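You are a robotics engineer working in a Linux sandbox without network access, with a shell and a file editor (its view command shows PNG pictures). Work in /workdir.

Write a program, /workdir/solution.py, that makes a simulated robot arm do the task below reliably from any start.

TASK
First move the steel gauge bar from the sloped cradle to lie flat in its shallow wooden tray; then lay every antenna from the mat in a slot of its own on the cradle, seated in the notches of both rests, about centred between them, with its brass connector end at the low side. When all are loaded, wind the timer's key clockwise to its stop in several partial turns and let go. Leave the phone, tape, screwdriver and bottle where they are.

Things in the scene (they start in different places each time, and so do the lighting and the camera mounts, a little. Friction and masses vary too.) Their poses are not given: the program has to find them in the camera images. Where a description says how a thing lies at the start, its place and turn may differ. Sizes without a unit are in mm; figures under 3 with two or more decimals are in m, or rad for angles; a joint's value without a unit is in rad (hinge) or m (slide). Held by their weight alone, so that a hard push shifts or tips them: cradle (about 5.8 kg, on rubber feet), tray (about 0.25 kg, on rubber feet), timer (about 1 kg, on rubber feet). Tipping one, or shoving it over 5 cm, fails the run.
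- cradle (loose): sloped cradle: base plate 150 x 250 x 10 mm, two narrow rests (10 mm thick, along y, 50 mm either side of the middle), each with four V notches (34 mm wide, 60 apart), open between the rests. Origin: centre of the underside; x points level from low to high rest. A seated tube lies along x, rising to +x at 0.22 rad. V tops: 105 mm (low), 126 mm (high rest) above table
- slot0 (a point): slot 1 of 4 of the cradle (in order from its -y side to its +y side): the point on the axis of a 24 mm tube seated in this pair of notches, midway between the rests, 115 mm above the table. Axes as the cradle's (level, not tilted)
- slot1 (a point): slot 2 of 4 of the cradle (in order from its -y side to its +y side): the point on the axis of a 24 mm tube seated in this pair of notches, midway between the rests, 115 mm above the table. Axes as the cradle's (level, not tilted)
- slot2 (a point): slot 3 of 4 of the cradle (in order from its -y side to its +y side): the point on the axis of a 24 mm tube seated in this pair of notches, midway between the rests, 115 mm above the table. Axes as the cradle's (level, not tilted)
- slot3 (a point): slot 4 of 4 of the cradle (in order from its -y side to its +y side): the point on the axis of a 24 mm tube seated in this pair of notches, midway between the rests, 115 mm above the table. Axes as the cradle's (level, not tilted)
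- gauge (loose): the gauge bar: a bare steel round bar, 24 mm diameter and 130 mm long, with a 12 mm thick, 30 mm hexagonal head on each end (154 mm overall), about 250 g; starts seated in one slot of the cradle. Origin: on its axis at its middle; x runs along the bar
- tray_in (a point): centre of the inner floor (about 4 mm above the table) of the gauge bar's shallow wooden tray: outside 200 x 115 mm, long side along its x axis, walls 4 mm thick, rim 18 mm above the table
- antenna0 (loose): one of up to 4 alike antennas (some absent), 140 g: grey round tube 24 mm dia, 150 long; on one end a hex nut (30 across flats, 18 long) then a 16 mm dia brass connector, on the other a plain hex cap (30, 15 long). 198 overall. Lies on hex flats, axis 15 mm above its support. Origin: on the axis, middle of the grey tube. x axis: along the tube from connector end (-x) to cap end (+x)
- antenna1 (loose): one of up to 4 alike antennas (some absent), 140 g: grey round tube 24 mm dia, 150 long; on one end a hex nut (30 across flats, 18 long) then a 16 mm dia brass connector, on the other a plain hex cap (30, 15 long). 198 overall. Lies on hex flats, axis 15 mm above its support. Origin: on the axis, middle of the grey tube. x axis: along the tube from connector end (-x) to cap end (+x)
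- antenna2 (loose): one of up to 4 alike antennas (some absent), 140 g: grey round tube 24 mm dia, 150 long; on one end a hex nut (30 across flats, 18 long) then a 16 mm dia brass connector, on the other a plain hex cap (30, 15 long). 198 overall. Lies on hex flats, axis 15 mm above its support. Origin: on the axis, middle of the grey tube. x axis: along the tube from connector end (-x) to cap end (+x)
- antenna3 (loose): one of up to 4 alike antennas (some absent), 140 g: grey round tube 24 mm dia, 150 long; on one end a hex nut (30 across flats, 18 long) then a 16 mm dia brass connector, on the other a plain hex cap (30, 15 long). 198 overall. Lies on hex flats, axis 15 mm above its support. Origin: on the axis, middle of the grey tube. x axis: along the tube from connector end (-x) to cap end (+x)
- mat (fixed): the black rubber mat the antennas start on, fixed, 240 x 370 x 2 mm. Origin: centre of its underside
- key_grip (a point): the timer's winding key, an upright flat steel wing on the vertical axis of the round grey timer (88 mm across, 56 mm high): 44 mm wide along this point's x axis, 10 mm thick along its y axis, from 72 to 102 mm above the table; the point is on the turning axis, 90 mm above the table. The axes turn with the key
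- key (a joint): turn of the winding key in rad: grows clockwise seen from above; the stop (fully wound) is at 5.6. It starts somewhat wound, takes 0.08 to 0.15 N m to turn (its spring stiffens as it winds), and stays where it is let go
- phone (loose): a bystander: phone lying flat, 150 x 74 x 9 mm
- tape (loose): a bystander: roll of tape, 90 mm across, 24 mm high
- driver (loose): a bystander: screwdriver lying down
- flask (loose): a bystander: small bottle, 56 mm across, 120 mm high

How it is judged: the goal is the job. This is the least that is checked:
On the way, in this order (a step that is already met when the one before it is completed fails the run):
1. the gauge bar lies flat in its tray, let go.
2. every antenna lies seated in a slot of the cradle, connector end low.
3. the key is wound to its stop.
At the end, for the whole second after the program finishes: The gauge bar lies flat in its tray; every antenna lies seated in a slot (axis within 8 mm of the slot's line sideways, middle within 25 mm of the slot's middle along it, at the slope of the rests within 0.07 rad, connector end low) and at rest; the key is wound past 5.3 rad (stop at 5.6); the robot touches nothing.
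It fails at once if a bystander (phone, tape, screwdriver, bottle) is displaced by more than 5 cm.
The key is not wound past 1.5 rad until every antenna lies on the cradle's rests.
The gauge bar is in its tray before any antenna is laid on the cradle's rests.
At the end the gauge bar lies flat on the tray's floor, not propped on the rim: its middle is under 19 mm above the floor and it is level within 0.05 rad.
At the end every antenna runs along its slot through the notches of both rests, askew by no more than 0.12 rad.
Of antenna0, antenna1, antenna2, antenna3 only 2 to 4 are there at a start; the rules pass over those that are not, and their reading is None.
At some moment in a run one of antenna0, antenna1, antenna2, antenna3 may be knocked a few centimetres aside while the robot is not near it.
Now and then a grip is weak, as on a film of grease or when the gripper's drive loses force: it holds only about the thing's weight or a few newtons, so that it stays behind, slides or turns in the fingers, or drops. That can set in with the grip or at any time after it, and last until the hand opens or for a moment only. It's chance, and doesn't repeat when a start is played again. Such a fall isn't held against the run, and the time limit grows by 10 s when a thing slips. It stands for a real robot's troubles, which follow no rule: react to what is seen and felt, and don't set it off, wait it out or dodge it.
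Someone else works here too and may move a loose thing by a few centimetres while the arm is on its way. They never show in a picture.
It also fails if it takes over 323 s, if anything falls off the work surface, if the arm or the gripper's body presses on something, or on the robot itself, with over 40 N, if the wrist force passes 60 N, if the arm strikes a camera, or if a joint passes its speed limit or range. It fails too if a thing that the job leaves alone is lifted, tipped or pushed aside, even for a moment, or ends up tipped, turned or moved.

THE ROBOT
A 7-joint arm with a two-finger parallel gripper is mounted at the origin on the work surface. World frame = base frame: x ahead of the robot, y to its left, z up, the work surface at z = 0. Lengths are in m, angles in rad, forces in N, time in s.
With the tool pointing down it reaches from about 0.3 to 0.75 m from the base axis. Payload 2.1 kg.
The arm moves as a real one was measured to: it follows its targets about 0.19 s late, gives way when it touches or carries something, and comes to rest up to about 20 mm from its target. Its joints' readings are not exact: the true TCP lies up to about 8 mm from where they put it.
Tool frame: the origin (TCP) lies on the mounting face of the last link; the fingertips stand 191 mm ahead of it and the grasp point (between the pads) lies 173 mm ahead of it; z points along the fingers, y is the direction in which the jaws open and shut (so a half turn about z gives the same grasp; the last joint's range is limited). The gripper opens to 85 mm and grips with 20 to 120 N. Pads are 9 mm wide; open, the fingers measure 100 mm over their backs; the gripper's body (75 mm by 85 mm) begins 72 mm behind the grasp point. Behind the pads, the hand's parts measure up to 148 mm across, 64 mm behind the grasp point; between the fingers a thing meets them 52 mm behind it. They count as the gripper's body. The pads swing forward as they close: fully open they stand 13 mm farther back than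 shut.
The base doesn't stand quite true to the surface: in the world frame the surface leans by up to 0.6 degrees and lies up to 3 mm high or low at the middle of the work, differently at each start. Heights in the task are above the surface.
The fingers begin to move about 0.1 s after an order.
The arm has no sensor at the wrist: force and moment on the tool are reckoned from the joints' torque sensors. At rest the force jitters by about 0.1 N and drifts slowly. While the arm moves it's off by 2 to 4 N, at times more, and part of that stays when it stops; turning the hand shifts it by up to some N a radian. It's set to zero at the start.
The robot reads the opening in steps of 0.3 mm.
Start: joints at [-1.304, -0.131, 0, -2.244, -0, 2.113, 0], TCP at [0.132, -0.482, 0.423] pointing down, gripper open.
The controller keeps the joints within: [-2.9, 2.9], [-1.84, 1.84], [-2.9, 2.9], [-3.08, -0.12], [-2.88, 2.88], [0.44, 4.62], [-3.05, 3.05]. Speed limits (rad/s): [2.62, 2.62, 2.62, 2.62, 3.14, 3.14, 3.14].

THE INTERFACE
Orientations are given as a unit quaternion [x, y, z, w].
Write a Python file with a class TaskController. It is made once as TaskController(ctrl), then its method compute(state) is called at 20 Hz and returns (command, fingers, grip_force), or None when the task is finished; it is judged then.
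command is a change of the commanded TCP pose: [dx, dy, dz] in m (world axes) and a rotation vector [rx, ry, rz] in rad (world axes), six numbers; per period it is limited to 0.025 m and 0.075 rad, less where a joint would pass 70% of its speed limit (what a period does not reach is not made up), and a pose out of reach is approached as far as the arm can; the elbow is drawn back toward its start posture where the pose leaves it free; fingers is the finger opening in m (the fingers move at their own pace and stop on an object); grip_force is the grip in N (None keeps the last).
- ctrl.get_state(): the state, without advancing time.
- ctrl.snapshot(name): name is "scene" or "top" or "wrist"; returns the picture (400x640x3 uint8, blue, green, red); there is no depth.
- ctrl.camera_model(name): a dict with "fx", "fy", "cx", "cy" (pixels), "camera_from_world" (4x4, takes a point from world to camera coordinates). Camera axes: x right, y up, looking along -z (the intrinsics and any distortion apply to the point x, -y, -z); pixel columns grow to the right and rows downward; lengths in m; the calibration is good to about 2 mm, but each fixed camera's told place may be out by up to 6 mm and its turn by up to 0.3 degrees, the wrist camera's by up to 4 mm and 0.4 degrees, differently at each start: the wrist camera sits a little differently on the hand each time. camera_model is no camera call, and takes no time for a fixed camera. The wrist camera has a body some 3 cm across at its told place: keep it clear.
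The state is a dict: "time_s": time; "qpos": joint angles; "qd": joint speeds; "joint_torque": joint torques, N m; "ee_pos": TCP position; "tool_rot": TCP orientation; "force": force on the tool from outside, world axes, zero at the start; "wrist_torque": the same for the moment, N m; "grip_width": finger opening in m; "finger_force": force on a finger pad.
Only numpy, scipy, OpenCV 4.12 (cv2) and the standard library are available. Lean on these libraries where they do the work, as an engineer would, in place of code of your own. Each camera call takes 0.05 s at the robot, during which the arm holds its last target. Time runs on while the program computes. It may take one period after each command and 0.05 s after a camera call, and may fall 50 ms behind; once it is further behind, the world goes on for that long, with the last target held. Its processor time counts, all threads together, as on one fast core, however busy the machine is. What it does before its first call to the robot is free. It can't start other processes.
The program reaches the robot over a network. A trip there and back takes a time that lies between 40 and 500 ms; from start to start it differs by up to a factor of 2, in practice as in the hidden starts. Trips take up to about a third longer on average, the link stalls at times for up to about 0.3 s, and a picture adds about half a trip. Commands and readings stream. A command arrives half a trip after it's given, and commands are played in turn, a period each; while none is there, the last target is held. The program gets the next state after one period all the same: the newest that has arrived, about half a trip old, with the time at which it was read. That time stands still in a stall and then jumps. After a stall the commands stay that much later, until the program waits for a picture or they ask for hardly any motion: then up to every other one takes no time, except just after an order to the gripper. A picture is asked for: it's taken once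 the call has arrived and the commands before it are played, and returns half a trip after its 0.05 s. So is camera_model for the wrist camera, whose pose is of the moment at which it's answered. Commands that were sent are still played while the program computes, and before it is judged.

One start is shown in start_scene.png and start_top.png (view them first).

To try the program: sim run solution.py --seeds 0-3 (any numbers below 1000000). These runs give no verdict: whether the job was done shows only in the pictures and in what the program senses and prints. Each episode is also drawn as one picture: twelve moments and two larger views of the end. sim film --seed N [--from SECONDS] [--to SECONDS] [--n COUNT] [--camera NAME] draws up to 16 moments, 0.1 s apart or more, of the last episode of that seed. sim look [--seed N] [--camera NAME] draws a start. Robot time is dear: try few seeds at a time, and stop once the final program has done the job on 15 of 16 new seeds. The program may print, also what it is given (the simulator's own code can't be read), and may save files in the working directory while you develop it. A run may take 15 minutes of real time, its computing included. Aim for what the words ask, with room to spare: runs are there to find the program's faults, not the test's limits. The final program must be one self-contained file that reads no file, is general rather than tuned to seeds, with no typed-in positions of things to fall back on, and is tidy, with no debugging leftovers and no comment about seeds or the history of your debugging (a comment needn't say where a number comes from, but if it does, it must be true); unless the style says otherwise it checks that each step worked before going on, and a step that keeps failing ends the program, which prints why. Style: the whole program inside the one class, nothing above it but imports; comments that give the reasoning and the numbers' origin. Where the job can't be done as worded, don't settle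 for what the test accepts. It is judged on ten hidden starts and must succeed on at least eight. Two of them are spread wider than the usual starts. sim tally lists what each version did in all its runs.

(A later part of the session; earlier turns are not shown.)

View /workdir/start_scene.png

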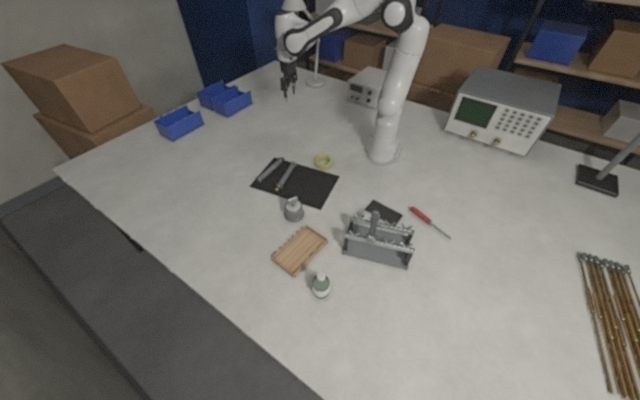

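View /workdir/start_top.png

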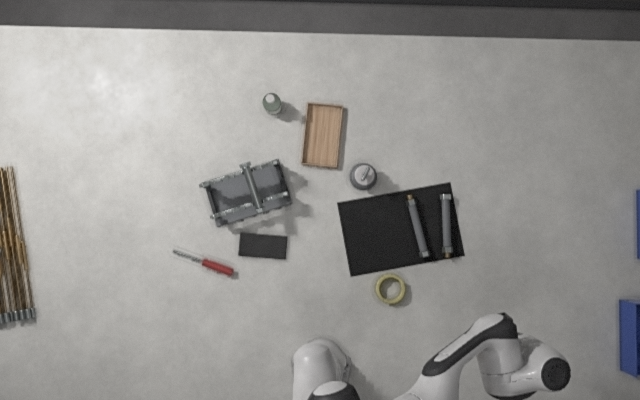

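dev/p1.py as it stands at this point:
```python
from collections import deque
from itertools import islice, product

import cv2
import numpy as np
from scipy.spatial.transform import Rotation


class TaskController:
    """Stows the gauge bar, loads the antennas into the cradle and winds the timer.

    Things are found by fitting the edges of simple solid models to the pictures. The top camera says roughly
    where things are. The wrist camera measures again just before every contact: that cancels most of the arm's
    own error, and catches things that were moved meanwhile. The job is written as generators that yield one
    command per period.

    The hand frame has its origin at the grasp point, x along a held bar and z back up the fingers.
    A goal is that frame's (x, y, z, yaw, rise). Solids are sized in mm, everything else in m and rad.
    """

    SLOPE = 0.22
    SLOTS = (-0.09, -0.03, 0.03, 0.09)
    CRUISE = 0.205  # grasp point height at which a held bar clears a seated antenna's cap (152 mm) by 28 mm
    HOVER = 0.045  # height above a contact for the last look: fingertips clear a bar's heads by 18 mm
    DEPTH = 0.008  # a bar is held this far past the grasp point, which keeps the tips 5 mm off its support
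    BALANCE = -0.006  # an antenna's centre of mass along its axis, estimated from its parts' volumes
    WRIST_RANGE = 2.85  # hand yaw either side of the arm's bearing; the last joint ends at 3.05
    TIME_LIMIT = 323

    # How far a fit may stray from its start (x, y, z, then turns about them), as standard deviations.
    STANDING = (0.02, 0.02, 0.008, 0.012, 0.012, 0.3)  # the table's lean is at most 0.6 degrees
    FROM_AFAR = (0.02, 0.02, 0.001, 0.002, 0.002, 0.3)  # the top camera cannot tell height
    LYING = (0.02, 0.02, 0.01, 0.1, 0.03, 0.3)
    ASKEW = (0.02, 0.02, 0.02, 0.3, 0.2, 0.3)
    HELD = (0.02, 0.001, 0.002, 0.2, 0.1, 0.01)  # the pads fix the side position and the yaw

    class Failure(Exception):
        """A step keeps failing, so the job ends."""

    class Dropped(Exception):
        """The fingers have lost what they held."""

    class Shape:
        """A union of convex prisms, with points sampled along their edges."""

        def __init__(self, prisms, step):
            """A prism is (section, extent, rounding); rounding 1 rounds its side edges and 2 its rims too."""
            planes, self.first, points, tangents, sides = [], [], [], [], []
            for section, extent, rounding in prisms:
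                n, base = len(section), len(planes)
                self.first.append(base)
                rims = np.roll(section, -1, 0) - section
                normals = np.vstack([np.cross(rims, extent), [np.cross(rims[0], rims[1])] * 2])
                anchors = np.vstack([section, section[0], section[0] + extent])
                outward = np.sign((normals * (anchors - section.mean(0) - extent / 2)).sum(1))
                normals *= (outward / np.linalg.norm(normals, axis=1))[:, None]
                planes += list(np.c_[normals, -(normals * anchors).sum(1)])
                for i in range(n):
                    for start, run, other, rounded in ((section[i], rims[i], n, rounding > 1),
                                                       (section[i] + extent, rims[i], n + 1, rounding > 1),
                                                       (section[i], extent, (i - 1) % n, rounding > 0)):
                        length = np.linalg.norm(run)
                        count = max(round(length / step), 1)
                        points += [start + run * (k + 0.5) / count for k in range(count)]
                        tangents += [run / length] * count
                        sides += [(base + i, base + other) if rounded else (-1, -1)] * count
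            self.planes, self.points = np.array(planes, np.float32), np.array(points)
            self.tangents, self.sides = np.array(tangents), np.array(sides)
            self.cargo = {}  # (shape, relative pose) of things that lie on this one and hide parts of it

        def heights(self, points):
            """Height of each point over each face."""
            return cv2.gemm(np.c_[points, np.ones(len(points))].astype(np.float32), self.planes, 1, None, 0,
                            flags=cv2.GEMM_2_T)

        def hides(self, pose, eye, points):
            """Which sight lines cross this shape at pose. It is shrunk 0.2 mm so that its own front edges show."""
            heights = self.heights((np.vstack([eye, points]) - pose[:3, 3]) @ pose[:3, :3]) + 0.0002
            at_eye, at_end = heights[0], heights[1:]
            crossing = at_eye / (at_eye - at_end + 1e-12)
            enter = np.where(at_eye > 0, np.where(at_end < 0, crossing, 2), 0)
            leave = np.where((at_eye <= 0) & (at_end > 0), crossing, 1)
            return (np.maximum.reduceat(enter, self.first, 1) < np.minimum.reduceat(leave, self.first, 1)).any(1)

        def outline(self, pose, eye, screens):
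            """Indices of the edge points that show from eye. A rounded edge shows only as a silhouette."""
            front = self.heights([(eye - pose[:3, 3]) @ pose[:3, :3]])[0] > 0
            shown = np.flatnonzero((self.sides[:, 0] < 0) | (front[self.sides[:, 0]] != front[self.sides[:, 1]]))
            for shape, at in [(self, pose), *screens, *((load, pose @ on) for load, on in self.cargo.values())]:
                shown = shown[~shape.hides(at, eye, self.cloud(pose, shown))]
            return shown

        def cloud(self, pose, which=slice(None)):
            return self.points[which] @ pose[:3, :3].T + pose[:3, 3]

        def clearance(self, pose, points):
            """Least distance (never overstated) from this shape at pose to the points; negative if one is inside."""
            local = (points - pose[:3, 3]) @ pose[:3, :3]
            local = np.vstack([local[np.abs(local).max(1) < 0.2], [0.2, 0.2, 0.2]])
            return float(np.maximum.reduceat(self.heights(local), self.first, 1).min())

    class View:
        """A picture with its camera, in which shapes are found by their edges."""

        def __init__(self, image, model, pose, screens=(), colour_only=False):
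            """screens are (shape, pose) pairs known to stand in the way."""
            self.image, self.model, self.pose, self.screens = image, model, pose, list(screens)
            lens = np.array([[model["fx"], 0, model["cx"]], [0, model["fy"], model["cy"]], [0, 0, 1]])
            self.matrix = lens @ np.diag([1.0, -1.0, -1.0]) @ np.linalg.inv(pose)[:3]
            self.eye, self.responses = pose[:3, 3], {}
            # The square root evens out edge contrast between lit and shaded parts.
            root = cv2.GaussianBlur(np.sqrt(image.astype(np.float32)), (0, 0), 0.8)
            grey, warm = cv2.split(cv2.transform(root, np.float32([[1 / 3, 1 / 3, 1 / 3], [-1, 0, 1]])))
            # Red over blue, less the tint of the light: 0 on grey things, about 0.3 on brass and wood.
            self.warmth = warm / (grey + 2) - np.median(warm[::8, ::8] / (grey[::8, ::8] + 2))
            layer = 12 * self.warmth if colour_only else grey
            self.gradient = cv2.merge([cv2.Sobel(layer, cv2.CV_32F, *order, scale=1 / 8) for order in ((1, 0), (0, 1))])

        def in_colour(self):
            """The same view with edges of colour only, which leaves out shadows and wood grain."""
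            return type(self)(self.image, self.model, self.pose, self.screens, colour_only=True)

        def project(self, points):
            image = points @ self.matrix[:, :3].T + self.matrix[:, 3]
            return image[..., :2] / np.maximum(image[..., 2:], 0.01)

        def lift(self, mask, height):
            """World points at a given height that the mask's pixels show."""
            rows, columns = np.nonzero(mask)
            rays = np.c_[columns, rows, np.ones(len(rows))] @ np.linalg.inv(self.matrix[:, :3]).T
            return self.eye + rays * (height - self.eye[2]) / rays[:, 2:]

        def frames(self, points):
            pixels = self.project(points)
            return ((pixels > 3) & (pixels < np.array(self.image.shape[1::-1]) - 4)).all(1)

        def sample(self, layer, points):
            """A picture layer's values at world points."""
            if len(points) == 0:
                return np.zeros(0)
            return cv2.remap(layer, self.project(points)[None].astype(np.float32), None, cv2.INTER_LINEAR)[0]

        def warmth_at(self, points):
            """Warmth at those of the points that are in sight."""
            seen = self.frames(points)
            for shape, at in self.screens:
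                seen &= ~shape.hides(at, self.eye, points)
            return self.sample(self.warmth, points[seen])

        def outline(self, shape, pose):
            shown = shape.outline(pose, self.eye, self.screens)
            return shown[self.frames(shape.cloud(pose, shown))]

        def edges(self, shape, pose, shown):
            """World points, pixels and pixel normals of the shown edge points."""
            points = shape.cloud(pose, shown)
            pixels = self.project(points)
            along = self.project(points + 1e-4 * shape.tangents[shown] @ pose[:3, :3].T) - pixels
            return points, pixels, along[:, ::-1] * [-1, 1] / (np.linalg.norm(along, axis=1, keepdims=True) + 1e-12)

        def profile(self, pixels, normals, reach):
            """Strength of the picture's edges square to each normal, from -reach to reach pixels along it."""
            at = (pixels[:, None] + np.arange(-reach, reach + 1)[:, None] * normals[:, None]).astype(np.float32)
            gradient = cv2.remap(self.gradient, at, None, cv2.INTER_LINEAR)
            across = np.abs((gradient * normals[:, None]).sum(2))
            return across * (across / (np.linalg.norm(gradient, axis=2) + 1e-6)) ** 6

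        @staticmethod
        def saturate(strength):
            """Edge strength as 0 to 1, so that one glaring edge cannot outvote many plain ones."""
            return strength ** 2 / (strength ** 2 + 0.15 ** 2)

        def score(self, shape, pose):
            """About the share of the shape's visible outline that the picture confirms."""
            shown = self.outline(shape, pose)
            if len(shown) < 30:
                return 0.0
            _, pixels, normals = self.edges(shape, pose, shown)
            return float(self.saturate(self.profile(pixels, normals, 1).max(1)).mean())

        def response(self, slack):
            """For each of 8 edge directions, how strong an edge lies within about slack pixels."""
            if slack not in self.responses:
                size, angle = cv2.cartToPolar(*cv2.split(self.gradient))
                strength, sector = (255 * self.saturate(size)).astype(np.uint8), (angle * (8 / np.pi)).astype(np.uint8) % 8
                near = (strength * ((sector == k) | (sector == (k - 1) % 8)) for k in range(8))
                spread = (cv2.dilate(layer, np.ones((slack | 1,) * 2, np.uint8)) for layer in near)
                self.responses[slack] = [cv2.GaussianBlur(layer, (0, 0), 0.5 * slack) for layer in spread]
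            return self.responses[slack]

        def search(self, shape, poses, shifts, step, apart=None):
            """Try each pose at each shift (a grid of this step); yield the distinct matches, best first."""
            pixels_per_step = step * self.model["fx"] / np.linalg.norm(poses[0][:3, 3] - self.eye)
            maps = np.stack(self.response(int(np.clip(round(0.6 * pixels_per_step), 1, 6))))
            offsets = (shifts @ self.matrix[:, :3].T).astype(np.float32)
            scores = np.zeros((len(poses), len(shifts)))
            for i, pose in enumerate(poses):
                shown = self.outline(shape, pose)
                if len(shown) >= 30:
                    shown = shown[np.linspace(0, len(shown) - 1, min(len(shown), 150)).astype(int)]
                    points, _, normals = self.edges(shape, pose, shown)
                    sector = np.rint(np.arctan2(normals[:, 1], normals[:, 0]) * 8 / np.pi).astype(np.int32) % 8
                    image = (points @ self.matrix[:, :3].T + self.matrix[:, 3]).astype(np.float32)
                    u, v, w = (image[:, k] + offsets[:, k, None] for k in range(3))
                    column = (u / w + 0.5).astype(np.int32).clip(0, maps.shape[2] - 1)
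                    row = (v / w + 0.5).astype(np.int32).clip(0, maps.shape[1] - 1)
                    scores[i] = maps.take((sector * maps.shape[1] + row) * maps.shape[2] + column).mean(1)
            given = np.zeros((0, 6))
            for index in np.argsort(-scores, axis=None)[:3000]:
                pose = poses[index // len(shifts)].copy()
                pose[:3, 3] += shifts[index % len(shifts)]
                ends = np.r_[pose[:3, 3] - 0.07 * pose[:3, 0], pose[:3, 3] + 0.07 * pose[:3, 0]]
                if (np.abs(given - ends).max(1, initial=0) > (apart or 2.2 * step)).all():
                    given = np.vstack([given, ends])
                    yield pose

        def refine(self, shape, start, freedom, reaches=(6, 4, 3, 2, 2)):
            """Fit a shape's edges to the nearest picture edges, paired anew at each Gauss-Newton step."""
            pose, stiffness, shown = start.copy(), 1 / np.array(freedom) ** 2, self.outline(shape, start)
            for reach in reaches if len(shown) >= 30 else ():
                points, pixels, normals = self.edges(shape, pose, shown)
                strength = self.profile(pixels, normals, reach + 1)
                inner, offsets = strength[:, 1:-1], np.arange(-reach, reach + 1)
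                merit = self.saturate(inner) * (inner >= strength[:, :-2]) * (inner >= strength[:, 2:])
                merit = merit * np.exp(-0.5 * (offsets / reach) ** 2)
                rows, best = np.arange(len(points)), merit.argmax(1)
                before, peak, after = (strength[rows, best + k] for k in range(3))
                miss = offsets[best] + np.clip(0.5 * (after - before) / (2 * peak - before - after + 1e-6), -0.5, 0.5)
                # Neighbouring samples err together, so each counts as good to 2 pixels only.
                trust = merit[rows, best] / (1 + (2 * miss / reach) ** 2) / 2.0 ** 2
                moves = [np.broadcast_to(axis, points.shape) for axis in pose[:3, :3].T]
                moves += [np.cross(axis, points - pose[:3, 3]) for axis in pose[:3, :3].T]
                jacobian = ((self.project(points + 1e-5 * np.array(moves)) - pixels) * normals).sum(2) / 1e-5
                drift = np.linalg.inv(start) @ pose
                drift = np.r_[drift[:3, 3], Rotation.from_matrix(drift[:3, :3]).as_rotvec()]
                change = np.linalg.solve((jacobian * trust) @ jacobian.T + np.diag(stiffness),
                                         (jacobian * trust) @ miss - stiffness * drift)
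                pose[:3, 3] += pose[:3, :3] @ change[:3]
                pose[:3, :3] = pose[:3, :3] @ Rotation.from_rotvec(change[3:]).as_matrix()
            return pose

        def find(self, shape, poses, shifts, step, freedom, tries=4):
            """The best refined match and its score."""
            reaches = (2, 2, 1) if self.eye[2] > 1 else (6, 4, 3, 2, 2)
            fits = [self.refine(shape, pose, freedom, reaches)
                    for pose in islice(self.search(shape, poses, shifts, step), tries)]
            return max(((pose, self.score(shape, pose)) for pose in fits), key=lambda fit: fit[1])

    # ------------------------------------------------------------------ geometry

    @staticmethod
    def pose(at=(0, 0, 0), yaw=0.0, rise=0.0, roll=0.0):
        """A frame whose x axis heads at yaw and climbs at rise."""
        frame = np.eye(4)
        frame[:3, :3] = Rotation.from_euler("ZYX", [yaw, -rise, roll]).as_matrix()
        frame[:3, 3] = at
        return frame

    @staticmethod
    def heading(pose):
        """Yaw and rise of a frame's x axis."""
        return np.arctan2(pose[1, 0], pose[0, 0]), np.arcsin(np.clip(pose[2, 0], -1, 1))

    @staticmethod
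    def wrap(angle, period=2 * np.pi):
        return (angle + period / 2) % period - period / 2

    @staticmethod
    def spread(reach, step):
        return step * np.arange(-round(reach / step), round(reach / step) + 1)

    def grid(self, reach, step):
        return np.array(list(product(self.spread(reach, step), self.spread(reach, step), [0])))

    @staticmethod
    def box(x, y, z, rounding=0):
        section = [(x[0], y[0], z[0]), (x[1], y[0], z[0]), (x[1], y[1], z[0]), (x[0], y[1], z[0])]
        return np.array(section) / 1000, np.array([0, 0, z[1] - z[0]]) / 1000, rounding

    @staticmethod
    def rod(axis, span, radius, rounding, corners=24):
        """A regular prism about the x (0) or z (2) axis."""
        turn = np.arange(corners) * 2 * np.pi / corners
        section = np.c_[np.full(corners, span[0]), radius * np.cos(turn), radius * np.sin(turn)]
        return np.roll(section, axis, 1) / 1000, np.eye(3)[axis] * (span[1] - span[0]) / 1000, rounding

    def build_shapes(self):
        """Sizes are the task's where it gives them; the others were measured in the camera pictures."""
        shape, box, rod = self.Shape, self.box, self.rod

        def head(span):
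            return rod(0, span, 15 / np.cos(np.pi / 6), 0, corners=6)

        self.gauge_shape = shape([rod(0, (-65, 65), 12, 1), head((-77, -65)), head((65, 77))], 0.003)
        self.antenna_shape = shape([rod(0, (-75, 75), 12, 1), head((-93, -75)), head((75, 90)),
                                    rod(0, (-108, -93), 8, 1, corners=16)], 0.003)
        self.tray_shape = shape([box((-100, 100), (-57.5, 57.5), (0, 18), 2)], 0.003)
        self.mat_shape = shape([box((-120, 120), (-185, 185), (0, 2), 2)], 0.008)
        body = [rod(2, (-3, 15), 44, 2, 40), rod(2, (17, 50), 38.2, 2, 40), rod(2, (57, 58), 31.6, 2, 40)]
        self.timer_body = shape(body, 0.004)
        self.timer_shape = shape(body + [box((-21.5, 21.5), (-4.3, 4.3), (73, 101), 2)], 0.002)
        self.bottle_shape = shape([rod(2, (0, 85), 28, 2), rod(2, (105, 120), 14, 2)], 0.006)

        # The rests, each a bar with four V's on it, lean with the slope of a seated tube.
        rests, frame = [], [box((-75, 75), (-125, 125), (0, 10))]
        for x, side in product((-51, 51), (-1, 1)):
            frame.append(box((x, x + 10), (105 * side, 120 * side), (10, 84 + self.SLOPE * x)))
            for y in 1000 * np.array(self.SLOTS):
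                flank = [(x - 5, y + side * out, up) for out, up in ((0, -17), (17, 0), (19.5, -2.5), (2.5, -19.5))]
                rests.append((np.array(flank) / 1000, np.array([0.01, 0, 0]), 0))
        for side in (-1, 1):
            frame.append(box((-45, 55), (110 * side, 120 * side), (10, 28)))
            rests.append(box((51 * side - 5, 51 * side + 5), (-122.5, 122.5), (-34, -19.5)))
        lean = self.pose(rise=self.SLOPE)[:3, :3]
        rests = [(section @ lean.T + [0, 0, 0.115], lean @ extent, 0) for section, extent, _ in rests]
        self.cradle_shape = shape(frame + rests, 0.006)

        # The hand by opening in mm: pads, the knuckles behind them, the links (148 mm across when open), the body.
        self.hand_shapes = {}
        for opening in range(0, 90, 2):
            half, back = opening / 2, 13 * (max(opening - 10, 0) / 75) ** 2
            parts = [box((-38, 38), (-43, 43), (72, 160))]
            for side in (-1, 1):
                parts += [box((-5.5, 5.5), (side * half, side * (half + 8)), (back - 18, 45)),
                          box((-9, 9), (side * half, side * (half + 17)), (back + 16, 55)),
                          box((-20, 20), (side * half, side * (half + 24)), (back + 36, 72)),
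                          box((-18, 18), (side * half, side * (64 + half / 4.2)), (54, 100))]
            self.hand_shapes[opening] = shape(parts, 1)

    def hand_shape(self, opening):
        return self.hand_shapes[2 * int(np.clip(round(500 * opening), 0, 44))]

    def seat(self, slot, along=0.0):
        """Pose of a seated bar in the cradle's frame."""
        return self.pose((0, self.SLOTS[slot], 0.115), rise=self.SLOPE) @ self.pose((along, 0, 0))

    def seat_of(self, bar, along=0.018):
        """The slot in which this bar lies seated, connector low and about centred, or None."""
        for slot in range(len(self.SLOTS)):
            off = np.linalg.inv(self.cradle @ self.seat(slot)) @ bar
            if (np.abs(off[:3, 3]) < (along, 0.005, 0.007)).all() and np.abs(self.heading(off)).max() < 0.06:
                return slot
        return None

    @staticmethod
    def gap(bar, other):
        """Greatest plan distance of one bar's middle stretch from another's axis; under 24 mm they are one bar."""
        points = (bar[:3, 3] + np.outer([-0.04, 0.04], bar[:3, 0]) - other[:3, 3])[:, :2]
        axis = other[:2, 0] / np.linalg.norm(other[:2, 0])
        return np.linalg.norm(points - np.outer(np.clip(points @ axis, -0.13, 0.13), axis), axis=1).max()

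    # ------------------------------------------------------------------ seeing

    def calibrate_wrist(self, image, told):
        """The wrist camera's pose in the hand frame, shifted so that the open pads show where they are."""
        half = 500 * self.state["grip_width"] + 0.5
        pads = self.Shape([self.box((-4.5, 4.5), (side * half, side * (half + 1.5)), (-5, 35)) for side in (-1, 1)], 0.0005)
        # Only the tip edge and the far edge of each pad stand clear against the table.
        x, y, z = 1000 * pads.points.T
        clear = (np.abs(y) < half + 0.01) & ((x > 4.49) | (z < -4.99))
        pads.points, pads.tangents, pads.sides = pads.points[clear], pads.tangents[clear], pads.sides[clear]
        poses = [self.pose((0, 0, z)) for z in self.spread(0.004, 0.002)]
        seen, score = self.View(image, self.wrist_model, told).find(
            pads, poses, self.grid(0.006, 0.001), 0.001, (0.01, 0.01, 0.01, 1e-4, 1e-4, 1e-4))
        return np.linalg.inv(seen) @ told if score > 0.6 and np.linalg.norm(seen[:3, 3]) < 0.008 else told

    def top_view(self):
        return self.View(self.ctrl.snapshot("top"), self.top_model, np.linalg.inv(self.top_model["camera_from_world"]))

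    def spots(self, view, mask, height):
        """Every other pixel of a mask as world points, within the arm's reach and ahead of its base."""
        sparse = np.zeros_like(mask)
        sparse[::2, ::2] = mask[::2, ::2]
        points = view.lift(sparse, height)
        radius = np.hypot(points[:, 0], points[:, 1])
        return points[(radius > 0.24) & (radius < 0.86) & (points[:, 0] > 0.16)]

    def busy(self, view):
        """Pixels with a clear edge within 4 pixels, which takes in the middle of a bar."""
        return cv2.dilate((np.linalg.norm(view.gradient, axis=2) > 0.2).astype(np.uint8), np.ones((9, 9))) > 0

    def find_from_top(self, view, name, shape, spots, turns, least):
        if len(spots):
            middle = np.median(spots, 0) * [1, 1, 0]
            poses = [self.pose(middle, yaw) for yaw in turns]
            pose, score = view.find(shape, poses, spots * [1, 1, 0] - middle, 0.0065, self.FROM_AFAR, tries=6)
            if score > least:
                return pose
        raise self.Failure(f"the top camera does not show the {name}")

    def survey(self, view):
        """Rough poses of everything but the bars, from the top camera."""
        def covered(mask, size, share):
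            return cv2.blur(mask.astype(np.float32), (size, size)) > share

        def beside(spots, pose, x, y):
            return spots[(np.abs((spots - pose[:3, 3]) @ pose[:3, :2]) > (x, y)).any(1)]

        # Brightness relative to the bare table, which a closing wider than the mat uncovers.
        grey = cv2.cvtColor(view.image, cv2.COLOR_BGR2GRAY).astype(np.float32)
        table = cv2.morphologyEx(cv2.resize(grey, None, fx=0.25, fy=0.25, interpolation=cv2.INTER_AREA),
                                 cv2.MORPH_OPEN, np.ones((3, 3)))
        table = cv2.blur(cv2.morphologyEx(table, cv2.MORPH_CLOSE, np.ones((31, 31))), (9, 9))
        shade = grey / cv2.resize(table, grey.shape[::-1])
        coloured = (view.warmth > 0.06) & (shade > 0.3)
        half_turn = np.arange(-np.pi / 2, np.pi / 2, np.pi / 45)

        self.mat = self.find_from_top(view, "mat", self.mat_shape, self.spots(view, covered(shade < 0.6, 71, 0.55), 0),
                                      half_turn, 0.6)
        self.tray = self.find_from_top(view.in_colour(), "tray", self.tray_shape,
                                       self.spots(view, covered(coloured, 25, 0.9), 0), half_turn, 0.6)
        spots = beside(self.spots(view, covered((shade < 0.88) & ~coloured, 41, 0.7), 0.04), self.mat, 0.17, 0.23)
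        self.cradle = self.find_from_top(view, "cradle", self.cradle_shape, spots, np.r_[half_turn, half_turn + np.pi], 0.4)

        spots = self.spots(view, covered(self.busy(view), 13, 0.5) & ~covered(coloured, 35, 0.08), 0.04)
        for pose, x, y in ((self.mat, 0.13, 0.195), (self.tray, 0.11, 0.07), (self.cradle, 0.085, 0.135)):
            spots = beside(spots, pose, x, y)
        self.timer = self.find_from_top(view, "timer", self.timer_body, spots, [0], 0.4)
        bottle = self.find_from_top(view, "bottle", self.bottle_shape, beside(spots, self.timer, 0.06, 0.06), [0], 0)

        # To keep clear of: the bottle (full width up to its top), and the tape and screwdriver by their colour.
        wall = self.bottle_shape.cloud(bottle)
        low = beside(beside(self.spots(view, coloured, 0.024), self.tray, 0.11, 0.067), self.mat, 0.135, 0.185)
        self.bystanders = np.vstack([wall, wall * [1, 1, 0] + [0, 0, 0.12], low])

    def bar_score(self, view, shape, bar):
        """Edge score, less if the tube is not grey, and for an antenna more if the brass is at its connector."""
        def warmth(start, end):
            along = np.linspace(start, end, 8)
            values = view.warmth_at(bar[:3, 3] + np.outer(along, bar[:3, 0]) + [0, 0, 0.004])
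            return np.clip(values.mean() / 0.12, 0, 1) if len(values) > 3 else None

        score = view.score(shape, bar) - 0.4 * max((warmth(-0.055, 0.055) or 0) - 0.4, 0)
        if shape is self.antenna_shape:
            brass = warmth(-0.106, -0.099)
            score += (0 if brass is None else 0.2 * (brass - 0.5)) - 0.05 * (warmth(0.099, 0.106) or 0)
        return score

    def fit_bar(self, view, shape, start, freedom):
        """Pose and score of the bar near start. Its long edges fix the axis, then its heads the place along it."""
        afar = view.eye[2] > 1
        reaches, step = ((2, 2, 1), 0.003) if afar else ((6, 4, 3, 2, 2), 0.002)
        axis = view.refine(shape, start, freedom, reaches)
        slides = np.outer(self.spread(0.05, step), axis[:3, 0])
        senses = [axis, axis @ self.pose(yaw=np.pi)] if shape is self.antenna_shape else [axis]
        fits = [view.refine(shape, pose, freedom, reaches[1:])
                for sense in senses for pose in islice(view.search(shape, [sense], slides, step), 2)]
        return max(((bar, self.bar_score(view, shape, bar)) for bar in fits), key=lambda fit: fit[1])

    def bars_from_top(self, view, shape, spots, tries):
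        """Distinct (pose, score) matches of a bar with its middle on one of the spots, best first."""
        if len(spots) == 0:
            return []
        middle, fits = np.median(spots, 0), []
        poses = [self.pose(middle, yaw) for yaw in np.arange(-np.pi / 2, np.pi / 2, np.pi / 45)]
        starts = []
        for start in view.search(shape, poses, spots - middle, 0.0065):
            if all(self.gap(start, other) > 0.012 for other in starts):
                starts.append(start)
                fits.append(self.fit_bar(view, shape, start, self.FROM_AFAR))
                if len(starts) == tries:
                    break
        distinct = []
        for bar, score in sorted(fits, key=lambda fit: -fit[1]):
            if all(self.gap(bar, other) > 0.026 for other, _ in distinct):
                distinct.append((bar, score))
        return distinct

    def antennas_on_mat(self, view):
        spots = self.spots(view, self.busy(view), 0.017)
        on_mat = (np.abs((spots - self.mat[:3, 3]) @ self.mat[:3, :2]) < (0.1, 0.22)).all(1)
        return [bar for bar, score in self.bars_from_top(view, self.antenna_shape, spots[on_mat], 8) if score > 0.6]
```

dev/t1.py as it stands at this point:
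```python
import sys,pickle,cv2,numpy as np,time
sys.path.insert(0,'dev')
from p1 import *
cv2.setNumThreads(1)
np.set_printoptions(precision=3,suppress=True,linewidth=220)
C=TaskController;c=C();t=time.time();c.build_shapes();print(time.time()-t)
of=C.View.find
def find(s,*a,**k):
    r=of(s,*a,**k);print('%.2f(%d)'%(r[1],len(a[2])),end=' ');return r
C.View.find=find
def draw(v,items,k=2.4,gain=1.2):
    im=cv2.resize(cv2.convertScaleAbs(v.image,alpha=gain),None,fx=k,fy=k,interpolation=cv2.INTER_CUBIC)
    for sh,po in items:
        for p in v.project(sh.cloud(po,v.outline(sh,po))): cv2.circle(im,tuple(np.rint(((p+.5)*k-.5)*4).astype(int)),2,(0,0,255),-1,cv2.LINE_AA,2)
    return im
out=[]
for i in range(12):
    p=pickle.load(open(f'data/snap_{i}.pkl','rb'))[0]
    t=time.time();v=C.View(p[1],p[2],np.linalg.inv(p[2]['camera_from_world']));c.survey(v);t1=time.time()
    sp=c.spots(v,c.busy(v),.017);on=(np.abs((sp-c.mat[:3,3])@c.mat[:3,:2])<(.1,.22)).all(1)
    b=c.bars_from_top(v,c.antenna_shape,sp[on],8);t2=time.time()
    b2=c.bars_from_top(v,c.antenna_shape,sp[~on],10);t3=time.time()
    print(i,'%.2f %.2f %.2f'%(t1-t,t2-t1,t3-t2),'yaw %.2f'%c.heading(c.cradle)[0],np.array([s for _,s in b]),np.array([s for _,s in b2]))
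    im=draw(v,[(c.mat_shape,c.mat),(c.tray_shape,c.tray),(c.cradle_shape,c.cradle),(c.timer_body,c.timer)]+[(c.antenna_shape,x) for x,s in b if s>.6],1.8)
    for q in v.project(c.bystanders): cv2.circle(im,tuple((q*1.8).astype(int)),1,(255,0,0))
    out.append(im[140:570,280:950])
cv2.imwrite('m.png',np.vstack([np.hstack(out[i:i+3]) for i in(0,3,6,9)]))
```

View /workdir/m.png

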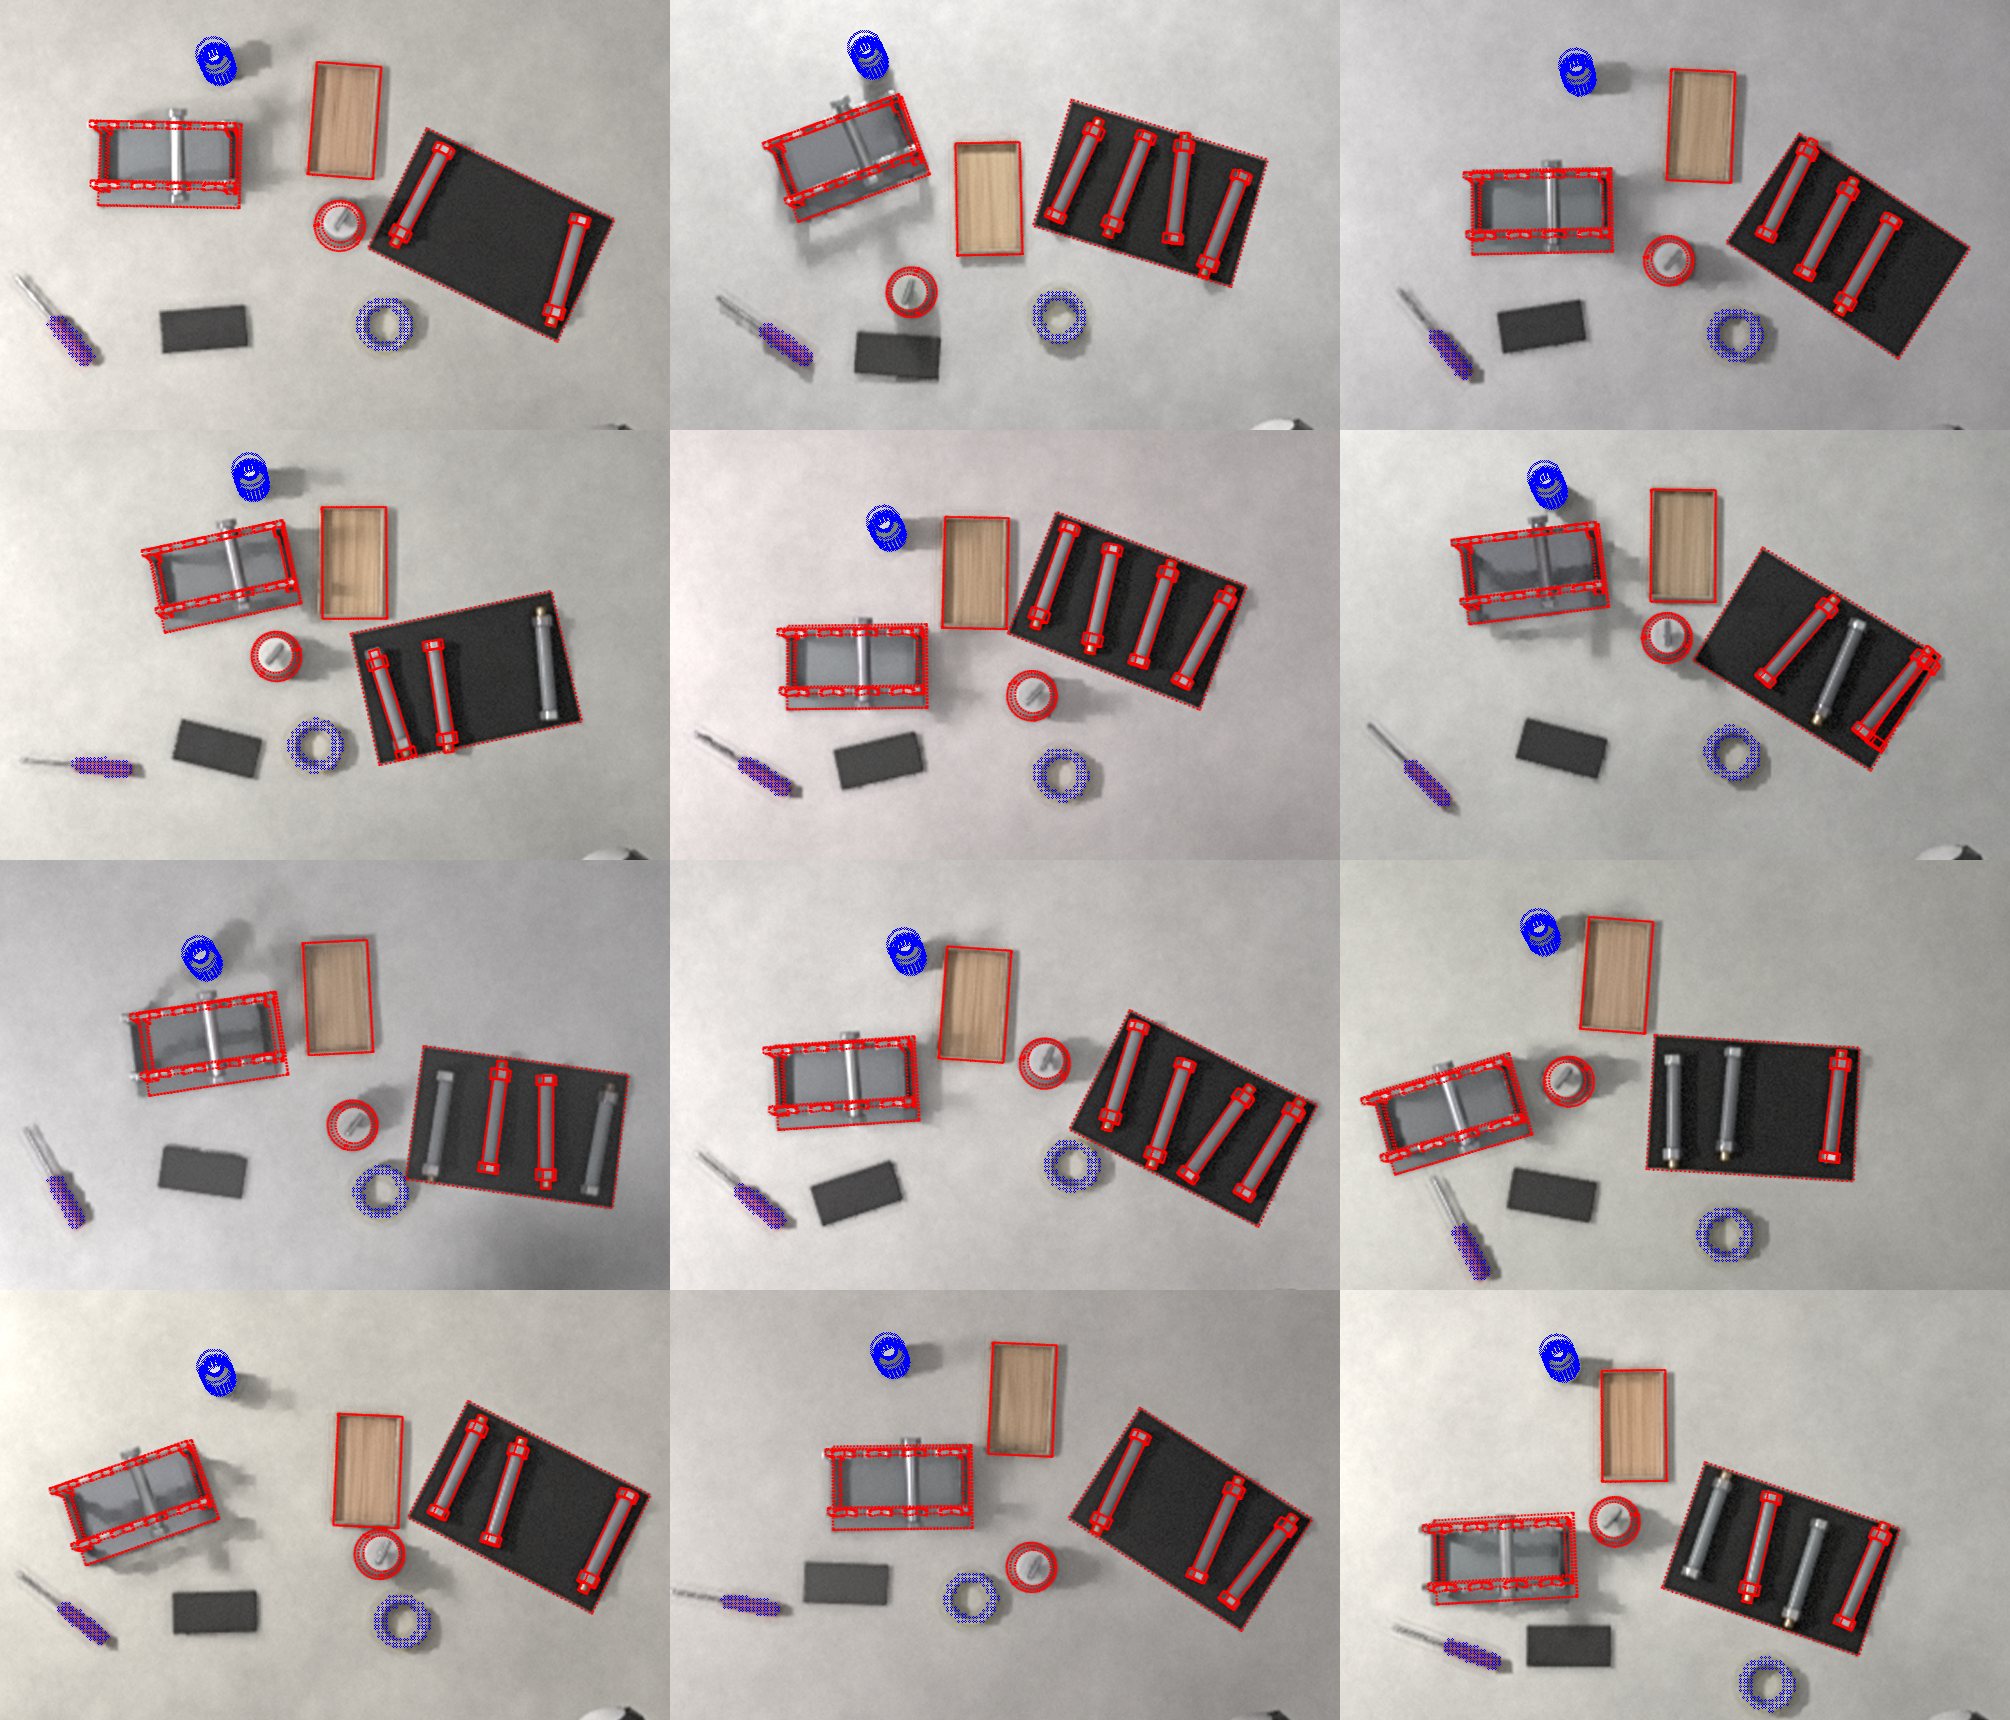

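```bash
cd /workdir; python3 - <<'E'
s=open('dev/p1.py').read()
a=s.index('    def bars_from_top');s=s[:a]+'''    def antennas_on_mat(self, view):
        """Poses of the antennas in a top view, where each is a bright ridge on the black mat."""
        inside = np.zeros(view.image.shape[:2], np.uint8)
        corners = np.array([(-1, -1), (1, -1), (1, 1), (-1, 1)]) * (0.115, 0.18) @ self.mat[:3, :2].T + self.mat[:3, 3]
        cv2.fillConvexPoly(inside, np.rint(view.project(corners)).astype(np.int32), 1)
        grey = cv2.GaussianBlur(cv2.cvtColor(view.image, cv2.COLOR_BGR2GRAY).astype(np.float32), (0, 0), 1)
        # 0 at the mat's own level and off the mat, 1 where it is at least twice as bright.
        bright = np.clip(grey / np.median(grey[inside > 0]) - 1, 0, 1) * inside
        spots = self.spots(view, bright > 0.3, 0.02)
        if len(spots) == 0:
            return []
        turns, ridge = np.arange(0, np.pi, np.pi / 60), []
        for yaw in turns:
            along, across = self.pose(yaw=yaw)[:3, :2].T
            stations = spots[:, None] + np.outer(self.spread(0.08, 0.01), along)
            middle, left, right = (view.sample(bright, stations + side * across) for side in (0, 0.021, -0.021))
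            ridge.append((middle - np.maximum(left, right)).mean(1))
        ridge, starts = np.array(ridge), []
        for index in np.argsort(-ridge, axis=None)[:np.count_nonzero(ridge > 0.35)]:
            start = self.pose(spots[index % len(spots)], turns[index // len(spots)])
            if all(min(self.gap(start, other), self.gap(other, start)) > 0.035 for other in starts):
                starts.append(start)
        return [self.fit_bar(view, self.antenna_shape, start, self.FROM_AFAR)[0] for start in starts]

    def match_bars(self, view, shape, poses, shifts, step, freedom, tries):
        """Poses of the distinct bars in a wrist view, best match first."""
        starts, fits, bars = [], [], []
        for start in islice(view.search(shape, poses, shifts, step), 300):
            if len(starts) < tries and all(self.gap(start, other) > 0.009 for other in starts):
                starts.append(start)
                fits.append(self.fit_bar(view, shape, start, freedom))
        for bar, score in sorted(fits, key=lambda fit: -fit[1]):
            if score > self.BAR_SEEN and all(self.gap(bar, other) > 0.02 for other in bars):
                bars.append(bar)
        return bars
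'''
s=s.replace('''            return cv2.remap(layer, self.project(points)[None].astype(np.float32), None, cv2.INTER_LINEAR)[0]''','''            pixels = self.project(points).astype(np.float32)
            return cv2.remap(layer, pixels.reshape(len(points), -1, 2), None, cv2.INTER_LINEAR).reshape(points.shape[:-1])''')
s=s.replace("self.FROM_AFAR, tries=6)","self.FROM_AFAR, tries=12)").replace("    TIME_LIMIT = 323\n","    TIME_LIMIT = 323\n    BAR_SEEN = 0.55\n")
open('dev/p1.py','w').write(s)
s=open('dev/t1.py').read()
a=s.index("    sp=c.spots");b=s.index("    im=draw")
s=s[:a]+"    b=[(x,1) for x in c.antennas_on_mat(v)];print(i,len(b),'%.2f %.2f'%(t1-t,time.time()-t1),np.array([c.bar_score(v,c.antenna_shape,x) for x,_ in b]))\n"+s[b:]
open('dev/t1.py','w').write(s)
E
OPENBLAS_NUM_THREADS=1 python3 dev/t1.py
```

View /workdir/m.png

```text
0.0967404842376709
0.99(1279) 0.74(180) 0.68(583) 0.89(2272) 0.79(2003) 0 2 0.69 0.14 [0.763 0.845]
0.99(1016) 0.78(190) 0.70(1005) 0.96(2462) 0.86(2114) 1 5 0.67 0.33 [0.843 0.763 0.599 0.827 0.303]
0.99(1080) 0.78(185) 0.69(661) 0.90(2435) 0.80(2088) 2 5 0.62 0.23 [0.803 0.828 0.781 0.265 0.278]
0.99(1071) 0.75(175) 0.67(552) 0.95(2139) 0.82(1796) 3 4 0.63 0.23 [0.569 0.735 0.752 0.503]
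0.99(970) 0.75(176) 0.70(662) 0.93(2342) 0.78(2004) 4 6 0.57 0.33 [0.744 0.83  0.853 0.769 0.323 0.433]
0.98(1260) 0.75(176) 0.71(1002) 0.95(2315) 0.88(2091) 5 6 0.61 0.24 [0.573 0.823 0.845 0.27  0.268 0.265]
0.99(912) 0.68(174) 0.63(1106) 0.94(2237) 0.66(1923) 6 4 0.59 0.30 [0.551 0.497 0.655 0.693]
0.99(1059) 0.78(183) 0.71(552) 0.92(1968) 0.84(1675) 7 5 0.55 0.32 [0.806 0.814 0.815 0.876 0.288]
0.99(1111) 0.75(182) 0.71(742) 0.95(2149) 0.80(1803) 8 5 0.56 0.23 [0.544 0.777 0.771 0.467 0.267]
0.99(1081) 0.77(174) 0.68(818) 0.89(2774) 0.89(2628) 9 4 0.59 0.21 [0.781 0.776 0.824 0.28 ]
0.99(1092) 0.75(172) 0.67(551) 0.93(2259) 0.75(1962) 10 5 0.55 0.23 [0.793 0.812 0.774 0.502 0.26 ]
0.99(988) 0.76(185) 0.59(1049) 0.93(2167) 0.86(1897) 11 6 0.63 0.33 [0.585 0.565 0.785 0.861 0.534 0.241]
```

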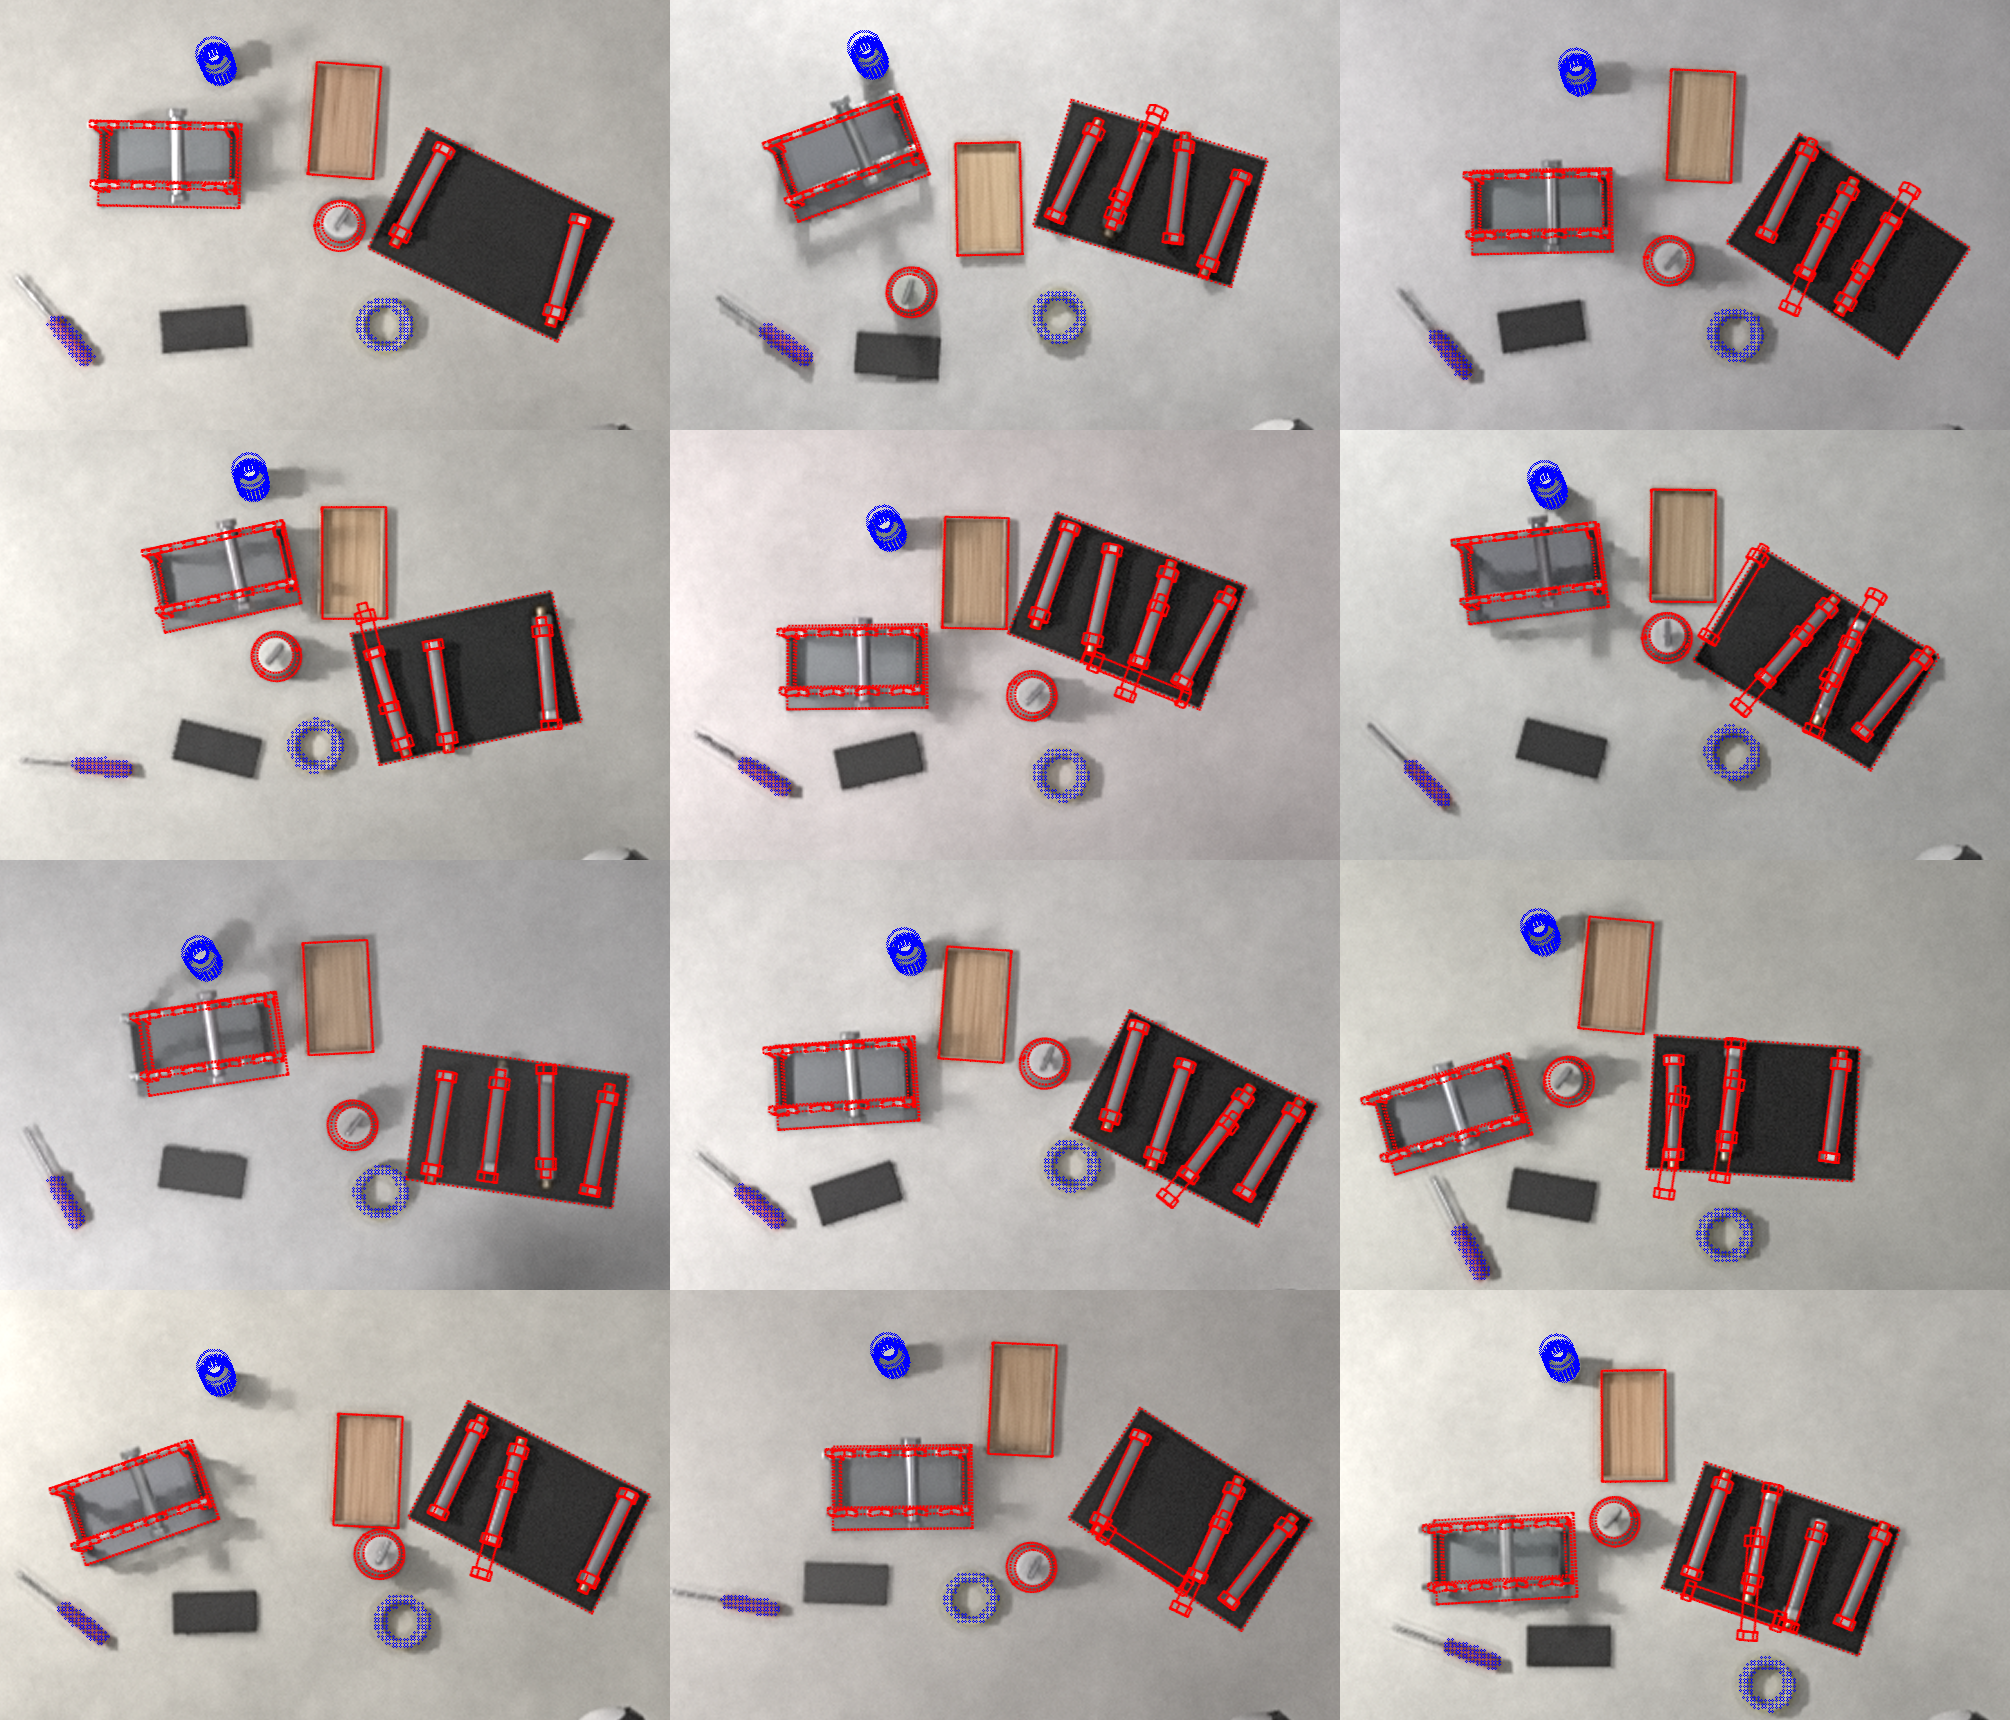

